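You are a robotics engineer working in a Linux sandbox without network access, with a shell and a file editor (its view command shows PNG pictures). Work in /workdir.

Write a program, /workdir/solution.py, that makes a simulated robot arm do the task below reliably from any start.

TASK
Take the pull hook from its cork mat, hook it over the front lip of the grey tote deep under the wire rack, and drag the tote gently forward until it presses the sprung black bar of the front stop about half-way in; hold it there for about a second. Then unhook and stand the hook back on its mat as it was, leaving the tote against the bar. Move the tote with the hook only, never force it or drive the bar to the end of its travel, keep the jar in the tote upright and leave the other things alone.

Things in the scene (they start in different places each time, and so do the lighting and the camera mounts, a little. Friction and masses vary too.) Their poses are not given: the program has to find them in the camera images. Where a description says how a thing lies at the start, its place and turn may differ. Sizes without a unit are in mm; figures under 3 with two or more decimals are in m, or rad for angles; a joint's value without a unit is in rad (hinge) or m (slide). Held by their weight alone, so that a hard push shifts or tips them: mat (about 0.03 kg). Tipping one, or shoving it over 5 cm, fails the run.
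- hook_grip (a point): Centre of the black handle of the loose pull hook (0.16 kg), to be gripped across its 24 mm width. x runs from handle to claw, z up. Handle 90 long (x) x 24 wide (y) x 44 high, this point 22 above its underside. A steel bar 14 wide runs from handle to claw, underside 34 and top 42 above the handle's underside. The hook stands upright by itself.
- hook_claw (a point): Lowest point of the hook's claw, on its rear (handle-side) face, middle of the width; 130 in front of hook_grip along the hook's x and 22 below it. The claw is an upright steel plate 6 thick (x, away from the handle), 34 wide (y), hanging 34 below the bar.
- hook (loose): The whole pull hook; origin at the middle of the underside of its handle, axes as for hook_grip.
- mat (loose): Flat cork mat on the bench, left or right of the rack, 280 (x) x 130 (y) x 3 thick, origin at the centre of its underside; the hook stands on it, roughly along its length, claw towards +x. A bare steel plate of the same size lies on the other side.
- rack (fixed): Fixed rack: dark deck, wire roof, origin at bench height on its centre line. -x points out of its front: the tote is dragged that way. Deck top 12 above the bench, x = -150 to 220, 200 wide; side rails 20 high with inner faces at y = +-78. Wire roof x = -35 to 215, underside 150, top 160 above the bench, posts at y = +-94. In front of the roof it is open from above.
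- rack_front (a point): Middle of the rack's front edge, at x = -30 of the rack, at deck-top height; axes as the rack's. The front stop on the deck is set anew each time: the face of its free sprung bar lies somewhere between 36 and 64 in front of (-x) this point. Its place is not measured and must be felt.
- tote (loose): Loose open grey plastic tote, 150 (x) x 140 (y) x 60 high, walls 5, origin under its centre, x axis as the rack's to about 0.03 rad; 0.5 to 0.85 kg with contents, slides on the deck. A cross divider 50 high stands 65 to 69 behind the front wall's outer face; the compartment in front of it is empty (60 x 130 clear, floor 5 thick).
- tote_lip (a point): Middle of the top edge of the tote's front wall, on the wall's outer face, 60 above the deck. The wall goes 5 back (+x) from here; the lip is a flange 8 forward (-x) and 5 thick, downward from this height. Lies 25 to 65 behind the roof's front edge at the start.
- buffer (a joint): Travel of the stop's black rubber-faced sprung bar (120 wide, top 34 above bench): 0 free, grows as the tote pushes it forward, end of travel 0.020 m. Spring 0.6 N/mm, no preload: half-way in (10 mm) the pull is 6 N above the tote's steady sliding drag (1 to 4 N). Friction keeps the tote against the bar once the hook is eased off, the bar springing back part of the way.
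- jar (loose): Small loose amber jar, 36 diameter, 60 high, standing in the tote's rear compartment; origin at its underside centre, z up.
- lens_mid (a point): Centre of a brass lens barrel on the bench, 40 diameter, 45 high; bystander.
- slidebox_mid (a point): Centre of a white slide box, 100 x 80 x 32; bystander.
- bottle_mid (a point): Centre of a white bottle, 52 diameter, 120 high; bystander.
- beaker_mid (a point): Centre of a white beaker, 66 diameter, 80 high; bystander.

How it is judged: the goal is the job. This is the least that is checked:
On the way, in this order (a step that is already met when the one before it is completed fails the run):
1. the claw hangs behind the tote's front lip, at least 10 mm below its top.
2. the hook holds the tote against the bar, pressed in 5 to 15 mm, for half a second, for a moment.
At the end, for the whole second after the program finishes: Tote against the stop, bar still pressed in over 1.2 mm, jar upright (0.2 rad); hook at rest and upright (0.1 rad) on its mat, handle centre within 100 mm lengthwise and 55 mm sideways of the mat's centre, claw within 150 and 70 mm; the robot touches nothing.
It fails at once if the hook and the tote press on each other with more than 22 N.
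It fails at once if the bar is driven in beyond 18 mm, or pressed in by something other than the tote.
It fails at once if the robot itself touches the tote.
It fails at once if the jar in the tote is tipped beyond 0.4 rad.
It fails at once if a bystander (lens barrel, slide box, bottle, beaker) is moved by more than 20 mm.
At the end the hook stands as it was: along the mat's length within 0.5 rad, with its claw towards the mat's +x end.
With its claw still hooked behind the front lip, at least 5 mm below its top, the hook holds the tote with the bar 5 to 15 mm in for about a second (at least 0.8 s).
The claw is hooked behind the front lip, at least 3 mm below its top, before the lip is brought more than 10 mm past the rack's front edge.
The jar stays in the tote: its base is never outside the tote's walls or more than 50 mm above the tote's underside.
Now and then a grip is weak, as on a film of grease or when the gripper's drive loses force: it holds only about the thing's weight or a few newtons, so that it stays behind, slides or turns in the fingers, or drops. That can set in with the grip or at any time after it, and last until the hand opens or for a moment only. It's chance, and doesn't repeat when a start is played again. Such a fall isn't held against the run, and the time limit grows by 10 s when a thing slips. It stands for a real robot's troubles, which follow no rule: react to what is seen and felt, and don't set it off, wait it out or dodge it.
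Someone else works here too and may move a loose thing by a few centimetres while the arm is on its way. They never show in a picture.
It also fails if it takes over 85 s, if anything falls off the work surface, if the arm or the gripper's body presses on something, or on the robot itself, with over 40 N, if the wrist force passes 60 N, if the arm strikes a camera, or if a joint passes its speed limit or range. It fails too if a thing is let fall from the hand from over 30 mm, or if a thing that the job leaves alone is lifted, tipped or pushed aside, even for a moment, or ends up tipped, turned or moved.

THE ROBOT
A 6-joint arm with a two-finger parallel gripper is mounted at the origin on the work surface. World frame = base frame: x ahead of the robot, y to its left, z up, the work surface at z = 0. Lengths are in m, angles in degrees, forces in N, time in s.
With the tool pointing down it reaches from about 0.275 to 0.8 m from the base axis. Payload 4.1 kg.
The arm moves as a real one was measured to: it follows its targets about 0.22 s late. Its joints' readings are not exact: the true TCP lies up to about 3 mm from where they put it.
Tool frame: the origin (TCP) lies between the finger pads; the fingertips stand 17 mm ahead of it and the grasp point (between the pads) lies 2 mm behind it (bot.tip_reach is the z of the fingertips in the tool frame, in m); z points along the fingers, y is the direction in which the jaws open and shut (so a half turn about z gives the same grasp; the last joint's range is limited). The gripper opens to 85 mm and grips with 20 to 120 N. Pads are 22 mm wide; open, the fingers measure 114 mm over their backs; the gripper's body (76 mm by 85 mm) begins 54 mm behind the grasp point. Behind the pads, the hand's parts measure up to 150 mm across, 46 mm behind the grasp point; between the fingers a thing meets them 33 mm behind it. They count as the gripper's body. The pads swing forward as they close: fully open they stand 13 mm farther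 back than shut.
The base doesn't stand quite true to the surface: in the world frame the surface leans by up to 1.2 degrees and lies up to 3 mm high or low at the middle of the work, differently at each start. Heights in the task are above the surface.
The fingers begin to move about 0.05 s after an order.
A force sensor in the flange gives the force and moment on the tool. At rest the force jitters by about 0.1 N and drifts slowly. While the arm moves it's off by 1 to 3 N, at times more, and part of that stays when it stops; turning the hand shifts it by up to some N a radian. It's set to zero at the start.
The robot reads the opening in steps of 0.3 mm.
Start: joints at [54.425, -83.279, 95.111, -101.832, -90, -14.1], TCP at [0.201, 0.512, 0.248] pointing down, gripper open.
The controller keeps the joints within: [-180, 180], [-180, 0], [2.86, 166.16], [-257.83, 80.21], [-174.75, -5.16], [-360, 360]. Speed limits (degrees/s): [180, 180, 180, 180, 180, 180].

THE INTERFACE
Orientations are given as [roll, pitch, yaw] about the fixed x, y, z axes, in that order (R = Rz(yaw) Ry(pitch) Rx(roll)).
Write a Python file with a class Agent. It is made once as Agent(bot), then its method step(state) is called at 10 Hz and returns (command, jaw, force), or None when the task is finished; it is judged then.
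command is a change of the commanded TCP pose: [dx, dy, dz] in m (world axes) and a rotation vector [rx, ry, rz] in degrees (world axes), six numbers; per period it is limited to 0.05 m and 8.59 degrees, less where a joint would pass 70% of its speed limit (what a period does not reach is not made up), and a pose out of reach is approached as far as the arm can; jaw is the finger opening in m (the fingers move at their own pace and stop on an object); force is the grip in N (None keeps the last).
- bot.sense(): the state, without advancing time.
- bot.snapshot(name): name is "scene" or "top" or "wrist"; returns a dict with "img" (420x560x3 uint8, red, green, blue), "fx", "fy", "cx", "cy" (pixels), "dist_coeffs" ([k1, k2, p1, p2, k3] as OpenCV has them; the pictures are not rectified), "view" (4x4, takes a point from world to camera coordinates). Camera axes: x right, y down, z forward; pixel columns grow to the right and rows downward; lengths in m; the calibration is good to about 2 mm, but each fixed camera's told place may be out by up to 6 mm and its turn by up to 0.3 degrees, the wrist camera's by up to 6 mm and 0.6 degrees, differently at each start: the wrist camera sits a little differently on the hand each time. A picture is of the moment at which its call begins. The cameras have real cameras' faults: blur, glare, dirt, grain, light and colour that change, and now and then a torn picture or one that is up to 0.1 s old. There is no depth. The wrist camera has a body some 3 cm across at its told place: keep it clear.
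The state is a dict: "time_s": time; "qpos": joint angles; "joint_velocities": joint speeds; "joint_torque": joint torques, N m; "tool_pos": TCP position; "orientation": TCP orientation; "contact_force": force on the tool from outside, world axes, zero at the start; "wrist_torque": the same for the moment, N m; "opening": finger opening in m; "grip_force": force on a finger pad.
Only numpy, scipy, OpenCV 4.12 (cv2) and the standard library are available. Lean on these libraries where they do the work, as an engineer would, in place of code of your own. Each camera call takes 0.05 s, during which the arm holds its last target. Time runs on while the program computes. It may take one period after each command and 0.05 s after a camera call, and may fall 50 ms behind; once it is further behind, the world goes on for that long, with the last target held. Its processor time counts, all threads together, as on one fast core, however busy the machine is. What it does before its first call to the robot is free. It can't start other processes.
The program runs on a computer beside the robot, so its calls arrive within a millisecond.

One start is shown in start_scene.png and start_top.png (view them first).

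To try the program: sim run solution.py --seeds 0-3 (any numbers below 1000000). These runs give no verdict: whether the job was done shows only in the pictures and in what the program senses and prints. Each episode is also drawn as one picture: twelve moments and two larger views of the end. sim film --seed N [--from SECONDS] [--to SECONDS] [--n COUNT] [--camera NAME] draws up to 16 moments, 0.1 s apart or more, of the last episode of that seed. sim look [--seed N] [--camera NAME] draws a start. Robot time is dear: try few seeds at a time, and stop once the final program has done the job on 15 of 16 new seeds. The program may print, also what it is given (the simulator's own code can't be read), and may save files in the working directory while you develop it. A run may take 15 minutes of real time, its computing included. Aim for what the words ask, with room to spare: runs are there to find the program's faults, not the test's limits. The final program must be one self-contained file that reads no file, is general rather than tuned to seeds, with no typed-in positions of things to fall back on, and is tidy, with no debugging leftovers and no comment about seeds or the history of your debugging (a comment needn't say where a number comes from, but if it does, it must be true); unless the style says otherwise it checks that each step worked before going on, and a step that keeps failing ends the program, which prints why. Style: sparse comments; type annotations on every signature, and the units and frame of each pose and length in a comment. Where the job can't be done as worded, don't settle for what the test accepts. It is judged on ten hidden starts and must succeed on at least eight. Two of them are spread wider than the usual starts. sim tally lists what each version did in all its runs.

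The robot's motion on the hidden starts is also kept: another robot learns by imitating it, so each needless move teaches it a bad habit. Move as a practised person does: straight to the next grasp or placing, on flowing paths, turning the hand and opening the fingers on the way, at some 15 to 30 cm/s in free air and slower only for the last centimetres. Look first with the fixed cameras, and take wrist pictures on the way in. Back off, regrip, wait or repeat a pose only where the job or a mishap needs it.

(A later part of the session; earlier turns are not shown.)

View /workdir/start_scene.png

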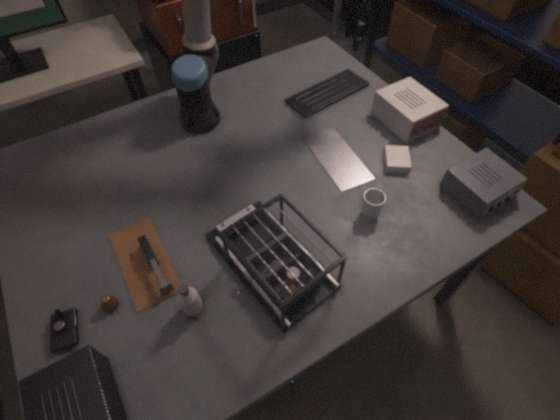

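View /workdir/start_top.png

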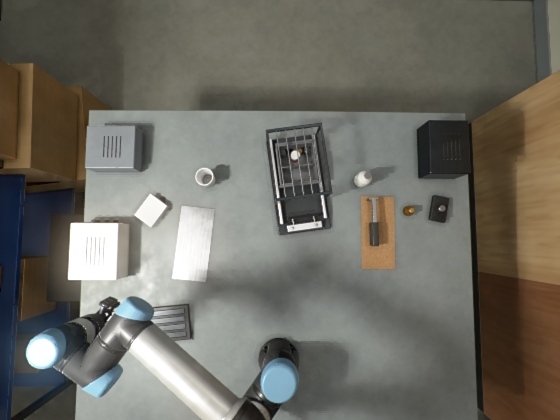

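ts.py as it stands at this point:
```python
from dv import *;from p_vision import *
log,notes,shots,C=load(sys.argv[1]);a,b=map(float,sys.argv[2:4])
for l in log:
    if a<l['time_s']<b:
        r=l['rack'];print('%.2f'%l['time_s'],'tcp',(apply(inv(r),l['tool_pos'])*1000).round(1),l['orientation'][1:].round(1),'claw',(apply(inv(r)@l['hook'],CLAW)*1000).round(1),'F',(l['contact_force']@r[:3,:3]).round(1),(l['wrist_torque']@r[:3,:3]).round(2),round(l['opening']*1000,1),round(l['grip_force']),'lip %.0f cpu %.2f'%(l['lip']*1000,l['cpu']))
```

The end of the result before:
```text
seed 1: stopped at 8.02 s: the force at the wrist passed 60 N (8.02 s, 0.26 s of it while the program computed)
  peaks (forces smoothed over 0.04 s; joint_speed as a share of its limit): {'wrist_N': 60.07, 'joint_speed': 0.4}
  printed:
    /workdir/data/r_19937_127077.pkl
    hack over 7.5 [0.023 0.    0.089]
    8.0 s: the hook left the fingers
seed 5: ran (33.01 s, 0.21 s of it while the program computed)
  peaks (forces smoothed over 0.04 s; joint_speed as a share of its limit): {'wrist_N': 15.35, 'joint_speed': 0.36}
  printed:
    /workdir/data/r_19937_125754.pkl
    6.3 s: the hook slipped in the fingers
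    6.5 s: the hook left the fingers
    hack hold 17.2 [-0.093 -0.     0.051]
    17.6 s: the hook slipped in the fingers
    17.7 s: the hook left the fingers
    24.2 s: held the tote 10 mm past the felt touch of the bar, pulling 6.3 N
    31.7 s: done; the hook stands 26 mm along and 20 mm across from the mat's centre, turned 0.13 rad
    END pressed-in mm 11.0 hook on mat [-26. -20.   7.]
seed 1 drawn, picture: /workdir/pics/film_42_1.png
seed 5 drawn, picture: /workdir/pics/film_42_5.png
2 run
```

```bash
cd /workdir && export OPENBLAS_NUM_THREADS=1 && python3 ts.py data/r_19937_127077.pkl 7.2 9 | cut -c1-170;  python3 ts.py data/r_19937_125754.pkl 5.2 7.5 | cut -c1-170; python3 ts.py data/r_19937_125754.pkl 16 26 | cut -c1-170; python3 rods.py data/r_19937_125754.pkl
```

View /workdir/pics/b.png

```text
7.21 tcp [-115.7    1.2  118.2] [-14.8   7.5] claw [ 0.1  0.9 90.4] F [-5.7  0.2 -2.6] [-0.    0.52 -0.04] 23.2 59 lip 12 cpu 0.00
7.31 tcp [-105.5    0.8  117.6] [-14.8   7.5] claw [10.3  0.4 89.9] F [-5.6  0.1 -1.6] [-0.01  0.51 -0.03] 23.2 59 lip 12 cpu 0.05
7.46 tcp [-92.8   0.5 117.1] [-14.8   7.5] claw [23.   0.1 89.3] F [-4.7  0.1 -1.6] [-0.    0.52 -0.02] 23.2 59 lip 12 cpu 0.00
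7.56 tcp [-87.2   0.3 116.6] [-14.8   7.5] claw [28.6 -0.  88.9] F [-4.9 -0.1 -0.5] [-0.02  0.39 -0.03] 27.7 0 lip 12 cpu 0.00
7.66 tcp [-83.3   0.2 115.1] [-14.8   7.5] claw [32.5 -0.1 87.4] F [-5.4 -0.3 -0. ] [-0.01  0.4  -0.03] 28.0 0 lip 12 cpu 0.00
7.76 tcp [-81.1   0.1 111.4] [-14.8   7.6] claw [34.7 -0.1 83.7] F [-4.7 -0.6  1. ] [-0.01  0.39 -0.02] 28.0 0 lip 12 cpu 0.00
7.86 tcp [-80.1   0.1 105.1] [-14.8   7.6] claw [35.7 -0.1 77.4] F [-5.   0.1 -0.6] [-0.    0.41 -0.02] 22.2 0 lip 12 cpu 0.00
7.96 tcp [-79.6   0.   97.5] [-14.8   7.6] claw [35.7 -0.1 77.4] F [-10.1   3.9  18.5] [0.83 0.57 0.18] 7.3 12 lip 12 cpu 0.00
5.21 tcp [-211.6 -379.9   37.2] [-15.1  17.3] claw [-104.6 -337.7    2.8] F [ 1.2 -1.2  0.9] [-0.19  0.37  0.  ] 70.1 0 lip -4 cpu 0.00
5.31 tcp [-211.6 -379.9   33. ] [-15.1  17.3] claw [-104.6 -337.7    2.8] F [ 2.2 -1.2 -0.6] [-0.22  0.29 -0.02] 64.3 0 lip -4 cpu 0.00
5.41 tcp [-211.6 -379.8   31. ] [-15.1  17.3] claw [-104.6 -337.7    2.8] F [ 1.8 -0.5  0. ] [-0.2   0.32 -0.02] 49.4 0 lip -4 cpu 0.00
5.51 tcp [-211.6 -379.8   30.2] [-15.1  17.3] claw [-104.6 -337.7    2.8] F [ 1.6 -1.5  0.1] [-0.26  0.3  -0.01] 34.3 0 lip -4 cpu 0.00
5.61 tcp [-211.6 -379.9   29.9] [-15.1  17.3] claw [-104.6 -337.7    2.8] F [-3.9  1.4 10.9] [1.05 1.03 0.4 ] 23.2 58 lip -4 cpu 0.00
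5.71 tcp [-211.6 -379.9   29.9] [-15.1  17.3] claw [-103.9 -337.1    1.6] F [-4.8  1.8 13.6] [1.22 1.21 0.46] 23.2 58 lip -4 cpu 0.03
5.86 tcp [-211.6 -379.9   29.8] [-15.1  17.3] claw [-103.9 -337.1    1.5] F [ 1.5 -0.8  1.2] [-0.02  0.27  0.08] 23.7 32 lip -4 cpu 0.00
5.96 tcp [-211.6 -379.8   30.1] [-15.1  17.3] claw [-103.9 -337.     1.7] F [ 1.5 -1.2 -0.2] [-0.33  0.28 -0.03] 23.9 5 lip -4 cpu 0.00
6.06 tcp [-211.7 -379.8   32.5] [-15.1  17.3] claw [-104.  -337.     4.1] F [ 2.3 -1.7 -0.9] [-0.39  0.24 -0.04] 23.9 4 lip -4 cpu 0.00
6.16 tcp [-211.7 -379.8   38.9] [-15.1  17.3] claw [-104.  -336.9   10.5] F [ 1.6 -1.2 -0.8] [-0.34  0.32 -0.02] 23.9 3 lip -4 cpu 0.00
6.26 tcp [-211.5 -379.7   50.3] [-15.1  17.3] claw [-106.7 -338.1    1. ] F [ 1.1 -1.1 -1.3] [-0.34  0.32 -0.02] 23.9 3 lip -4 cpu 0.04
6.46 tcp [-211.2 -377.9   76.1] [-15.1  17.2] claw [-106.7 -338.1    1. ] F [ 1.9 -0.8 -0.2] [-0.2   0.29 -0.03] 6.0 0 lip -4 cpu 0.00
6.56 tcp [-211.3 -376.9   83.9] [-15.1  17.1] claw [-106.7 -338.1    1. ] F [ 1.2 -2.   0.3] [-0.21  0.33 -0.01] 6.3 0 lip -4 cpu 0.00
6.66 tcp [-211.3 -376.1   89.9] [-15.1  17.1] claw [-103.6 -336.9    2.9] F [ 2.6 -1.1  1. ] [-0.23  0.29 -0.01] 21.2 0 lip -4 cpu 0.00
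6.76 tcp [-211.4 -375.5   94.3] [-15.1  17.1] claw [-103.6 -336.9    2.9] F [ 1.2 -1.6  0.4] [-0.18  0.29 -0.02] 36.0 0 lip -4 cpu 0.00
6.86 tcp [-211.4 -375.1   96.9] [-15.1  17. ] claw [-103.6 -336.9    2.9] F [ 1.  -0.4 -0.3] [-0.21  0.32 -0.  ] 50.9 0 lip -4 cpu 0.00
6.96 tcp [-211.4 -374.9   98.5] [-15.1  17. ] claw [-103.6 -336.9    2.9] F [ 1.3 -0.4 -0.1] [-0.19  0.31 -0.03] 65.5 0 lip -4 cpu 0.00
7.06 tcp [-211.4 -374.8  100.5] [-15.1  17. ] claw [-103.6 -336.9    2.9] F [ 1.  -0.8  0.1] [-0.22  0.33  0.  ] 70.1 0 lip -4 cpu 0.00
7.16 tcp [-211.4 -374.8  103.4] [-15.1  17. ] claw [-103.6 -336.9    2.9] F [ 0.6 -1.4 -0.1] [-0.27  0.32  0.01] 70.1 0 lip -4 cpu 0.00
7.26 tcp [-211.4 -375.   107.1] [-15.1  17. ] claw [-103.6 -336.9    2.9] F [ 1.2 -1.7  0.2] [-0.23  0.33  0.  ] 70.1 0 lip -4 cpu 0.00
7.36 tcp [-211.4 -375.3  111.1] [-15.1  17. ] claw [-103.6 -336.9    2.9] F [ 1.3 -0.4  0.3] [-0.19  0.32 -0.01] 70.1 0 lip -4 cpu 0.00
7.46 tcp [-211.3 -375.8  114.6] [-15.1  17. ] claw [-103.6 -336.9    2.9] F [ 1.4 -1.2  0.3] [-0.2   0.33 -0.01] 70.1 0 lip -4 cpu 0.00
16.01 tcp [-193.3   -1.1   79. ] [-15.   -3.5] claw [-77.8  -0.   50.9] F [ 4.9 -1.3 -2.9] [-0.08 -0.09 -0.05] 23.2 59 lip -83 cpu 0.00
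16.11 tcp [-195.2   -1.1   79. ] [-15.   -3.5] claw [-79.6  -0.   50.9] F [ 4.8 -0.7 -2.8] [-0.05 -0.1  -0.06] 23.2 59 lip -85 cpu 0.02
16.26 tcp [-197.7   -1.1   79. ] [-15.   -3.5] claw [-82.1  -0.   50.9] F [ 5.6 -1.3 -3.2] [-0.09 -0.12 -0.07] 23.2 59 lip -87 cpu 0.00
16.36 tcp [-199.2   -1.1   79. ] [-15.   -3.5] claw [-83.6  -0.   50.9] F [ 5.2 -1.2 -2.9] [-0.08 -0.12 -0.06] 23.2 59 lip -89 cpu 0.00
16.46 tcp [-200.7   -1.1   79. ] [-15.   -3.5] claw [-85.1  -0.   50.9] F [ 6.2 -0.8 -2.9] [-0.05 -0.2  -0.08] 23.2 59 lip -90 cpu 0.02
16.61 tcp [-202.8   -1.1   79. ] [-15.   -3.5] claw [-87.2  -0.   51. ] F [ 6.7 -0.7 -3.4] [ 0.01 -0.34 -0.08] 23.2 59 lip -92 cpu 0.00
16.71 tcp [-204.    -1.1   79. ] [-15.   -3.5] claw [-88.5  -0.   51. ] F [ 6.9 -0.3 -3.4] [-0.   -0.38 -0.07] 23.2 59 lip -93 cpu 0.00
16.81 tcp [-205.3   -1.1   79. ] [-15.   -3.5] claw [-89.7  -0.   51. ] F [ 6.3 -1.6 -2.9] [-0.02 -0.42 -0.06] 23.2 59 lip -95 cpu 0.02
16.96 tcp [-206.9   -1.1   79. ] [-15.   -3.5] claw [-91.3  -0.1  51. ] F [ 7.4 -0.7 -3.9] [-0.04 -0.54 -0.09] 23.2 59 lip -96 cpu 0.00
17.06 tcp [-207.8   -1.1   79. ] [-15.   -3.5] claw [-92.2  -0.1  51. ] F [ 7.7 -0.9 -4.2] [-0.06 -0.58 -0.07] 23.2 59 lip -97 cpu 0.00
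17.16 tcp [-208.6   -1.1   79.1] [-15.   -3.5] claw [-93.1  -0.1  51. ] F [ 8.5 -0.7 -3.8] [-0.01 -0.67 -0.08] 23.2 59 lip -98 cpu 0.02
17.31 tcp [-209.8   -1.1   79. ] [-15.   -3.5] claw [-94.2  -0.   51. ] F [ 2.  -0.9  0.4] [-0.03  0.32 -0.04] 27.7 0 lip -99 cpu 0.00
17.41 tcp [-210.1   -1.1   79.1] [-15.   -3.5] claw [-94.6  -0.   51. ] F [ 1.9 -0.8  0.2] [-0.06  0.3  -0.05] 28.0 0 lip -100 cpu 0.00
17.51 tcp [-210.3   -1.1   79. ] [-15.   -3.5] claw [-94.1  -0.2  28.8] F [ 2.2 -0.9 -0.1] [-0.06  0.31 -0.06] 22.2 0 lip -100 cpu 0.11
17.71 tcp [-210.4   -1.1   79. ] [-15.   -3.5] claw [-94.1  -0.2  28.8] F [ 1.9 -0.8 -0.2] [-0.07  0.31 -0.05] 0.0 0 lip -100 cpu 0.00
17.81 tcp [-210.4   -1.1   79.1] [-15.   -3.5] claw [-94.1  -0.2  28.8] F [ 1.7 -0.8 -0.2] [-0.07  0.3  -0.05] 6.0 0 lip -100 cpu 0.00
17.91 tcp [-210.4   -1.1   79. ] [-15.   -3.5] claw [-81.7  -0.3  43.3] F [ 1.8 -0.9  0. ] [-0.07  0.3  -0.05] 20.9 0 lip -100 cpu 0.01
18.01 tcp [-210.4   -1.1   79.1] [-15.   -3.5] claw [-81.7  -0.3  43.3] F [ 1.8 -0.9  0. ] [-0.08  0.3  -0.06] 35.8 0 lip -100 cpu 0.00
18.11 tcp [-210.4   -1.1   79.3] [-15.   -3.5] claw [-81.7  -0.3  43.3] F [ 2.3 -1.  -0.1] [-0.09  0.32 -0.05] 50.7 0 lip -100 cpu 0.00
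18.21 tcp [-210.4   -1.1   80.7] [-15.   -3.5] claw [-81.7  -0.3  43.3] F [ 1.2 -1.5  0.2] [-0.09  0.35 -0.03] 65.3 0 lip -100 cpu 0.00
18.31 tcp [-210.4   -1.1   84.5] [-15.   -3.5] claw [-81.7  -0.3  43.3] F [ 1.2 -0.2 -0.1] [-0.04  0.31 -0.06] 70.1 0 lip -100 cpu 0.00
18.41 tcp [-210.3   -1.    91.2] [-15.   -3.5] claw [-81.7  -0.3  43.3] F [ 1.8 -1.1  0.4] [-0.07  0.31 -0.05] 70.1 0 lip -100 cpu 0.00
18.51 tcp [-209.8   -0.9  100.2] [-15.   -3.5] claw [-81.7  -0.3  43.3] F [ 2.5 -2.4 -0.2] [-0.08  0.33 -0.04] 70.1 0 lip -100 cpu 0.00
18.61 tcp [-208.7   -0.8  110. ] [-15.2  -3.5] claw [-81.7  -0.3  43.3] F [ 1.7 -1.2  0.8] [-0.1   0.34 -0.03] 70.1 0 lip -100 cpu 0.00
18.71 tcp [-207.2   -0.5  118.7] [-15.5  -3.6] claw [-81.7  -0.3  43.3] F [ 2.5 -0.3  0.3] [-0.05  0.3  -0.05] 70.1 0 lip -100 cpu 0.00
18.81 tcp [-205.2   -0.3  124.8] [-15.8  -3.6] claw [-81.7  -0.3  43.3] F [ 1.9 -0.9  0.7] [-0.09  0.35 -0.04] 70.1 0 lip -100 cpu 0.00
18.91 tcp [-203.3   -0.   128.3] [-16.2  -3.6] claw [-81.7  -0.3  43.3] F [ 1.3 -0.5  1.1] [-0.03  0.34 -0.04] 70.1 0 lip -100 cpu 0.00
19.01 tcp [-201.8    0.2  129.9] [-16.4  -3.7] claw [-83.2  -2.8  42.9] F [ 1.  -0.9  0.2] [-0.07  0.37 -0.03] 70.1 0 lip -100 cpu 0.10
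19.21 tcp [-200.3    0.3  130.8] [-16.7  -3.7] claw [-83.2  -2.8  42.9] F [ 1.  -0.6  0.4] [-0.03  0.4  -0.03] 70.1 0 lip -100 cpu 0.00
19.31 tcp [-200.1    0.4  130.8] [-16.7  -3.7] claw [-83.2  -2.8  42.9] F [ 1.4 -0.9  0.6] [-0.05  0.39 -0.04] 70.1 0 lip -100 cpu 0.00
19.41 tcp [-200.     0.5  130.1] [-16.7  -3.8] claw [-82.9  -2.8  43.3] F [ 1.6 -1.1  1. ] [-0.06  0.36 -0.05] 70.1 0 lip -100 cpu 0.03
19.56 tcp [-200.1    1.   127.4] [-16.7  -4.2] claw [-82.9  -2.8  43.3] F [ 1.9 -1.2  0.9] [-0.06  0.34 -0.05] 70.1 0 lip -100 cpu 0.00
19.66 tcp [-200.1    1.6  124.1] [-16.7  -4.6] claw [-82.9  -2.8  43.3] F [ 1.6 -0.4  1. ] [-0.05  0.36 -0.05] 70.1 0 lip -100 cpu 0.02
19.81 tcp [-200.3    2.7  115.6] [-16.7  -5.5] claw [-82.9  -2.8  43.3] F [ 2.  -0.8  0.6] [-0.07  0.35 -0.05] 70.1 0 lip -100 cpu 0.00
19.91 tcp [-200.2    3.3  107.5] [-16.8  -6. ] claw [-82.9  -2.8  43.3] F [ 2.9 -1.   0.7] [-0.06  0.31 -0.07] 70.1 0 lip -100 cpu 0.00
20.01 tcp [-200.1    4.    95.7] [-16.7  -6.5] claw [-82.9  -2.8  43.3] F [ 1.8 -2.   0.9] [-0.06  0.33 -0.06] 70.1 0 lip -100 cpu 0.00
20.11 tcp [-200.1    4.4   81.8] [-16.7  -6.9] claw [-82.9  -2.8  43.3] F [ 1.1 -1.7  1.7] [-0.01  0.33 -0.06] 70.1 0 lip -100 cpu 0.00
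20.21 tcp [-200.2    4.6   68.1] [-16.7  -7.1] claw [-82.9  -2.8  43.3] F [ 1.7 -1.3 -0. ] [-0.04  0.38 -0.04] 70.1 0 lip -100 cpu 0.00
20.31 tcp [-200.4    4.7   56.7] [-16.7  -7.2] claw [-82.9  -2.8  43.3] F [ 1.2 -0.3 -0.2] [-0.01  0.4  -0.04] 70.1 0 lip -100 cpu 0.00
20.41 tcp [-200.6    4.7   48.8] [-16.7  -7.2] claw [-82.9  -2.8  43.3] F [ 2.  -0.9 -0.6] [-0.04  0.37 -0.05] 70.1 0 lip -100 cpu 0.00
20.51 tcp [-200.7    4.7   44.5] [-16.7  -7.3] claw [-82.9  -2.8  43.3] F [ 2.3 -0.8 -0. ] [-0.03  0.34 -0.05] 64.3 0 lip -100 cpu 0.00
20.61 tcp [-200.8    4.7   42.5] [-16.7  -7.3] claw [-82.9  -2.8  43.3] F [ 2.2 -0.7  0.4] [-0.03  0.36 -0.05] 49.4 0 lip -100 cpu 0.00
20.71 tcp [-200.8    4.7   41.6] [-16.7  -7.3] claw [-82.9  -2.8  43.3] F [ 1.4 -1.7  0.3] [-0.05  0.35 -0.05] 34.3 0 lip -100 cpu 0.00
20.81 tcp [-200.7    4.6   41.3] [-16.7  -7.3] claw [-82.9  -2.8  43.3] F [-1.7 -2.6  5.4] [-0.32  0.8  -0.19] 23.2 59 lip -100 cpu 0.00
20.91 tcp [-200.7    4.6   41.3] [-16.7  -7.3] claw [-81.8  -3.7  43.3] F [-3.1 -2.8  8. ] [-0.37  1.03 -0.2 ] 23.2 59 lip -100 cpu 0.01
21.06 tcp [-200.7    4.6   41.3] [-16.7  -7.3] claw [-81.8  -3.7  43.3] F [-3.4 -3.   8.3] [-0.38  1.08 -0.21] 23.2 59 lip -100 cpu 0.00
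21.16 tcp [-200.7    4.6   41.4] [-16.6  -7.2] claw [-81.9  -3.7  43.2] F [-0.3 -2.3  3.2] [-0.26  0.64 -0.2 ] 23.2 59 lip -100 cpu 0.00
21.26 tcp [-200.7    4.5   42.2] [-16.2  -7.1] claw [-81.8  -3.5  43. ] F [ 0.8 -0.8  0.9] [-0.05  0.52 -0.11] 23.2 59 lip -100 cpu 0.00
21.36 tcp [-200.3    4.2   44.6] [-15.1  -6.8] claw [-81.3  -3.2  43.2] F [ 2.5  0.1 -0.9] [-0.01  0.47 -0.04] 23.2 59 lip -100 cpu 0.00
21.46 tcp [-199.3    3.5   49.1] [-13.3  -6.2] claw [-80.4  -2.7  43.9] F [ 2.3 -1.  -1.8] [-0.02  0.37 -0.07] 23.2 59 lip -100 cpu 0.00
21.56 tcp [-197.9    2.7   55.3] [-10.8  -5.5] claw [-79.2  -2.1  45. ] F [ 1.4 -0.8 -0.8] [-0.06  0.24 -0.06] 23.2 59 lip -100 cpu 0.00
21.66 tcp [-196.5    1.7   62.3] [-8.2 -4.7] claw [-78.4  -1.5  46.6] F [ 2.8 -1.9 -1.3] [-0.09  0.11 -0.07] 23.2 59 lip -100 cpu 0.00
21.76 tcp [-195.5    0.9   68.7] [-5.9 -4.1] claw [-78.1  -0.9  48.2] F [ 3.4 -1.5 -0.7] [-0.05 -0.01 -0.07] 23.2 59 lip -100 cpu 0.00
21.86 tcp [-195.     0.4   73.5] [-4.2 -3.6] claw [-78.2  -0.5  49.6] F [ 3.7 -1.  -1.1] [-0.09 -0.08 -0.08] 23.2 59 lip -100 cpu 0.00
21.96 tcp [-194.9    0.    76.2] [-3.3 -3.3] claw [-78.6  -0.2  50.3] F [ 3.6 -1.3 -1.2] [-0.07 -0.11 -0.09] 23.2 59 lip -100 cpu 0.00
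22.06 tcp [-195.5   -0.1   77.4] [-2.8 -3.2] claw [-79.4  -0.1  50.6] F [ 3.2 -1.2 -1.5] [-0.1  -0.11 -0.08] 23.2 59 lip -100 cpu 0.02
22.21 tcp [-197.3   -0.2   78.1] [-2.6 -3.1] claw [-81.3  -0.   50.8] F [ 3.5 -0.7 -1.8] [-0.06 -0.12 -0.09] 23.2 59 lip -100 cpu 0.00
22.31 tcp [-198.6   -0.2   78.2] [-2.5 -3.1] claw [-82.6  -0.   50.8] F [ 3.4 -0.5 -1.6] [-0.04 -0.11 -0.1 ] 23.2 59 lip -100 cpu 0.00
22.41 tcp [-200.1   -0.2   78.3] [-2.5 -3.1] claw [-84.2  -0.   50.9] F [ 3.5 -0.9 -1. ] [-0.05 -0.12 -0.09] 23.2 59 lip -100 cpu 0.02
22.56 tcp [-202.4   -0.2   78.3] [-2.5 -3.1] claw [-86.4  -0.   50.9] F [ 3.1 -1.4 -1.6] [-0.07 -0.08 -0.07] 23.2 59 lip -100 cpu 0.00
22.66 tcp [-203.7   -0.2   78.3] [-2.5 -3.1] claw [-87.7  -0.   50.9] F [ 3.1 -0.7 -1.5] [-0.05 -0.11 -0.09] 23.2 59 lip -100 cpu 0.00
22.76 tcp [-205.2   -0.2   78.3] [-2.5 -3.1] claw [-89.2  -0.   50.9] F [ 3.6 -1.  -1.2] [-0.05 -0.11 -0.09] 23.2 59 lip -100 cpu 0.02
22.91 tcp [-206.9   -0.2   78.5] [-2.5 -3.1] claw [-90.9   0.   51.1] F [ 8.9 -0.3 -4.5] [ 0.08 -1.32 -0.08] 23.2 59 lip -100 cpu 0.00
23.01 tcp [-208.    -0.2   78.5] [-2.5 -3.1] claw [-92.    0.   51.1] F [ 9.4  0.3 -5.1] [ 0.15 -1.37 -0.08] 23.2 59 lip -100 cpu 0.00
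23.11 tcp [-209.    -0.2   78.5] [-2.5 -3.1] claw [-93.    0.   51.1] F [ 9.8 -0.  -5.5] [ 0.14 -1.46 -0.06] 23.2 59 lip -100 cpu 0.02
23.26 tcp [-210.1   -0.2   78.5] [-2.5 -3.1] claw [-94.1   0.   51.1] F [ 9.7  0.1 -5. ] [ 0.18 -1.56 -0.06] 23.2 59 lip -100 cpu 0.00
23.36 tcp [-210.5   -0.2   78.5] [-2.5 -3.1] claw [-94.5   0.   51.1] F [10.   0.1 -4.8] [ 0.19 -1.56 -0.05] 23.2 59 lip -100 cpu 0.00
23.46 tcp [-210.6   -0.2   78.5] [-2.5 -3.1] claw [-94.6   0.   51.1] F [ 9.9  0.2 -4.7] [ 0.2  -1.58 -0.04] 23.2 59 lip -100 cpu 0.03
23.61 tcp [-210.7   -0.2   78.5] [-2.5 -3.1] claw [-94.7   0.   51.1] F [ 9.9 -0.3 -5.2] [ 0.19 -1.6  -0.04] 23.2 59 lip -100 cpu 0.00
23.71 tcp [-210.7   -0.2   78.5] [-2.5 -3.1] claw [-94.7   0.   51.1] F [10.1  0.4 -4.8] [ 0.18 -1.58 -0.04] 23.2 59 lip -100 cpu 0.00
23.81 tcp [-210.7   -0.2   78.5] [-2.5 -3.1] claw [-94.7   0.   51.1] F [10.1 -0.1 -5.1] [ 0.18 -1.61 -0.04] 23.2 59 lip -100 cpu 0.02
23.96 tcp [-210.7   -0.2   78.5] [-2.5 -3.1] claw [-94.7   0.   51.1] F [10.   0.1 -4.5] [ 0.17 -1.6  -0.04] 23.2 59 lip -100 cpu 0.00
24.06 tcp [-210.7   -0.2   78.5] [-2.5 -3.1] claw [-94.7   0.   51.1] F [10.2  0.1 -5.2] [ 0.18 -1.61 -0.05] 23.2 59 lip -100 cpu 0.00
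24.16 tcp [-210.7   -0.2   78.5] [-2.5 -3.1] claw [-94.7   0.   51.1] F [10. -0. -5.] [ 0.18 -1.6  -0.05] 23.2 59 lip -100 cpu 0.03
24.31 tcp [-210.7   -0.2   78.5] [-2.5 -3.1] claw [-94.7   0.   51.1] F [10.1 -0.1 -5. ] [ 0.18 -1.59 -0.04] 23.2 59 lip -100 cpu 0.00
24.41 tcp [-210.7   -0.2   78.5] [-2.5 -3.1] claw [-94.7   0.   51.1] F [ 9.7 -0.2 -4.9] [ 0.17 -1.51 -0.04] 23.2 59 lip -100 cpu 0.00
24.51 tcp [-210.7   -0.2   78.4] [-2.5 -3.1] claw [-94.7   0.   51.1] F [ 8.  -0.3 -4.2] [ 0.14 -1.18 -0.03] 23.2 59 lip -100 cpu 0.00
24.61 tcp [-210.6   -0.2   78.4] [-2.5 -3.1] claw [-94.6   0.   51. ] F [ 6.4 -0.4 -3.5] [ 0.06 -0.8  -0.05] 23.2 59 lip -100 cpu 0.00
24.71 tcp [-210.1   -0.2   78.4] [-2.5 -3.1] claw [-94.2   0.   51. ] F [ 5.8 -0.4 -2.8] [ 0.05 -0.71 -0.05] 23.2 59 lip -100 cpu 0.02
24.86 tcp [-209.2   -0.2   78.4] [-2.5 -3.1] claw [-93.2   0.   50.9] F [ 5. -1. -3.] [ 0.03 -0.56 -0.06] 23.2 59 lip -100 cpu 0.00
24.96 tcp [-208.4   -0.2   78.4] [-2.5 -3.1] claw [-92.4   0.   50.9] F [ 4.4 -0.5 -2.3] [ 0.02 -0.37 -0.05] 23.2 59 lip -100 cpu 0.00
25.06 tcp [-207.3   -0.2   78.3] [-2.5 -3.1] claw [-91.3   0.   50.9] F [ 3.1 -0.4 -2. ] [-0.03 -0.15 -0.06] 23.2 59 lip -100 cpu 0.00
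25.16 tcp [-206.1   -0.2   78.3] [-2.5 -3.1] claw [-90.1   0.   50.9] F [ 3.2 -1.8 -1.6] [-0.08 -0.08 -0.07] 23.2 59 lip -100 cpu 0.00
25.26 tcp [-204.8   -0.2   78.3] [-2.5 -3.1] claw [-88.8   0.   50.9] F [ 2.9 -0.9 -1.6] [-0.07 -0.07 -0.06] 23.2 59 lip -100 cpu 0.02
25.41 tcp [-203.2   -0.2   78.3] [-2.5 -3.1] claw [-87.2  -0.   50.9] F [ 2.6 -0.6 -1.2] [-0.07 -0.07 -0.06] 23.2 59 lip -100 cpu 0.00
25.51 tcp [-202.4   -0.2   78.3] [-2.5 -3.1] claw [-86.5  -0.   50.8] F [ 2.8 -0.9 -1.3] [-0.06 -0.07 -0.07] 23.2 59 lip -100 cpu 0.00
25.61 tcp [-201.7   -0.2   78.3] [-2.5 -3.1] claw [-85.7  -0.   50.9] F [ 2.3 -0.6 -1.3] [-0.05 -0.04 -0.06] 23.2 59 lip -100 cpu 0.00
25.71 tcp [-200.7   -0.2   78.3] [-2.5 -3.1] claw [-84.7   0.   50.9] F [ 3.  -0.6 -1. ] [-0.04 -0.06 -0.06] 23.2 59 lip -100 cpu 0.00
25.81 tcp [-199.1   -0.2   78.4] [-2.5 -3.1] claw [-83.1   0.   50.9] F [ 2.2 -1.4 -1.5] [-0.08 -0.03 -0.05] 23.2 59 lip -100 cpu 0.00
25.91 tcp [-197.1   -0.2   78.8] [-2.5 -3.1] claw [-81.1  -0.   51.3] F [ 2.6 -0.8 -2.1] [-0.07 -0.09 -0.07] 23.2 59 lip -100 cpu 0.02
```

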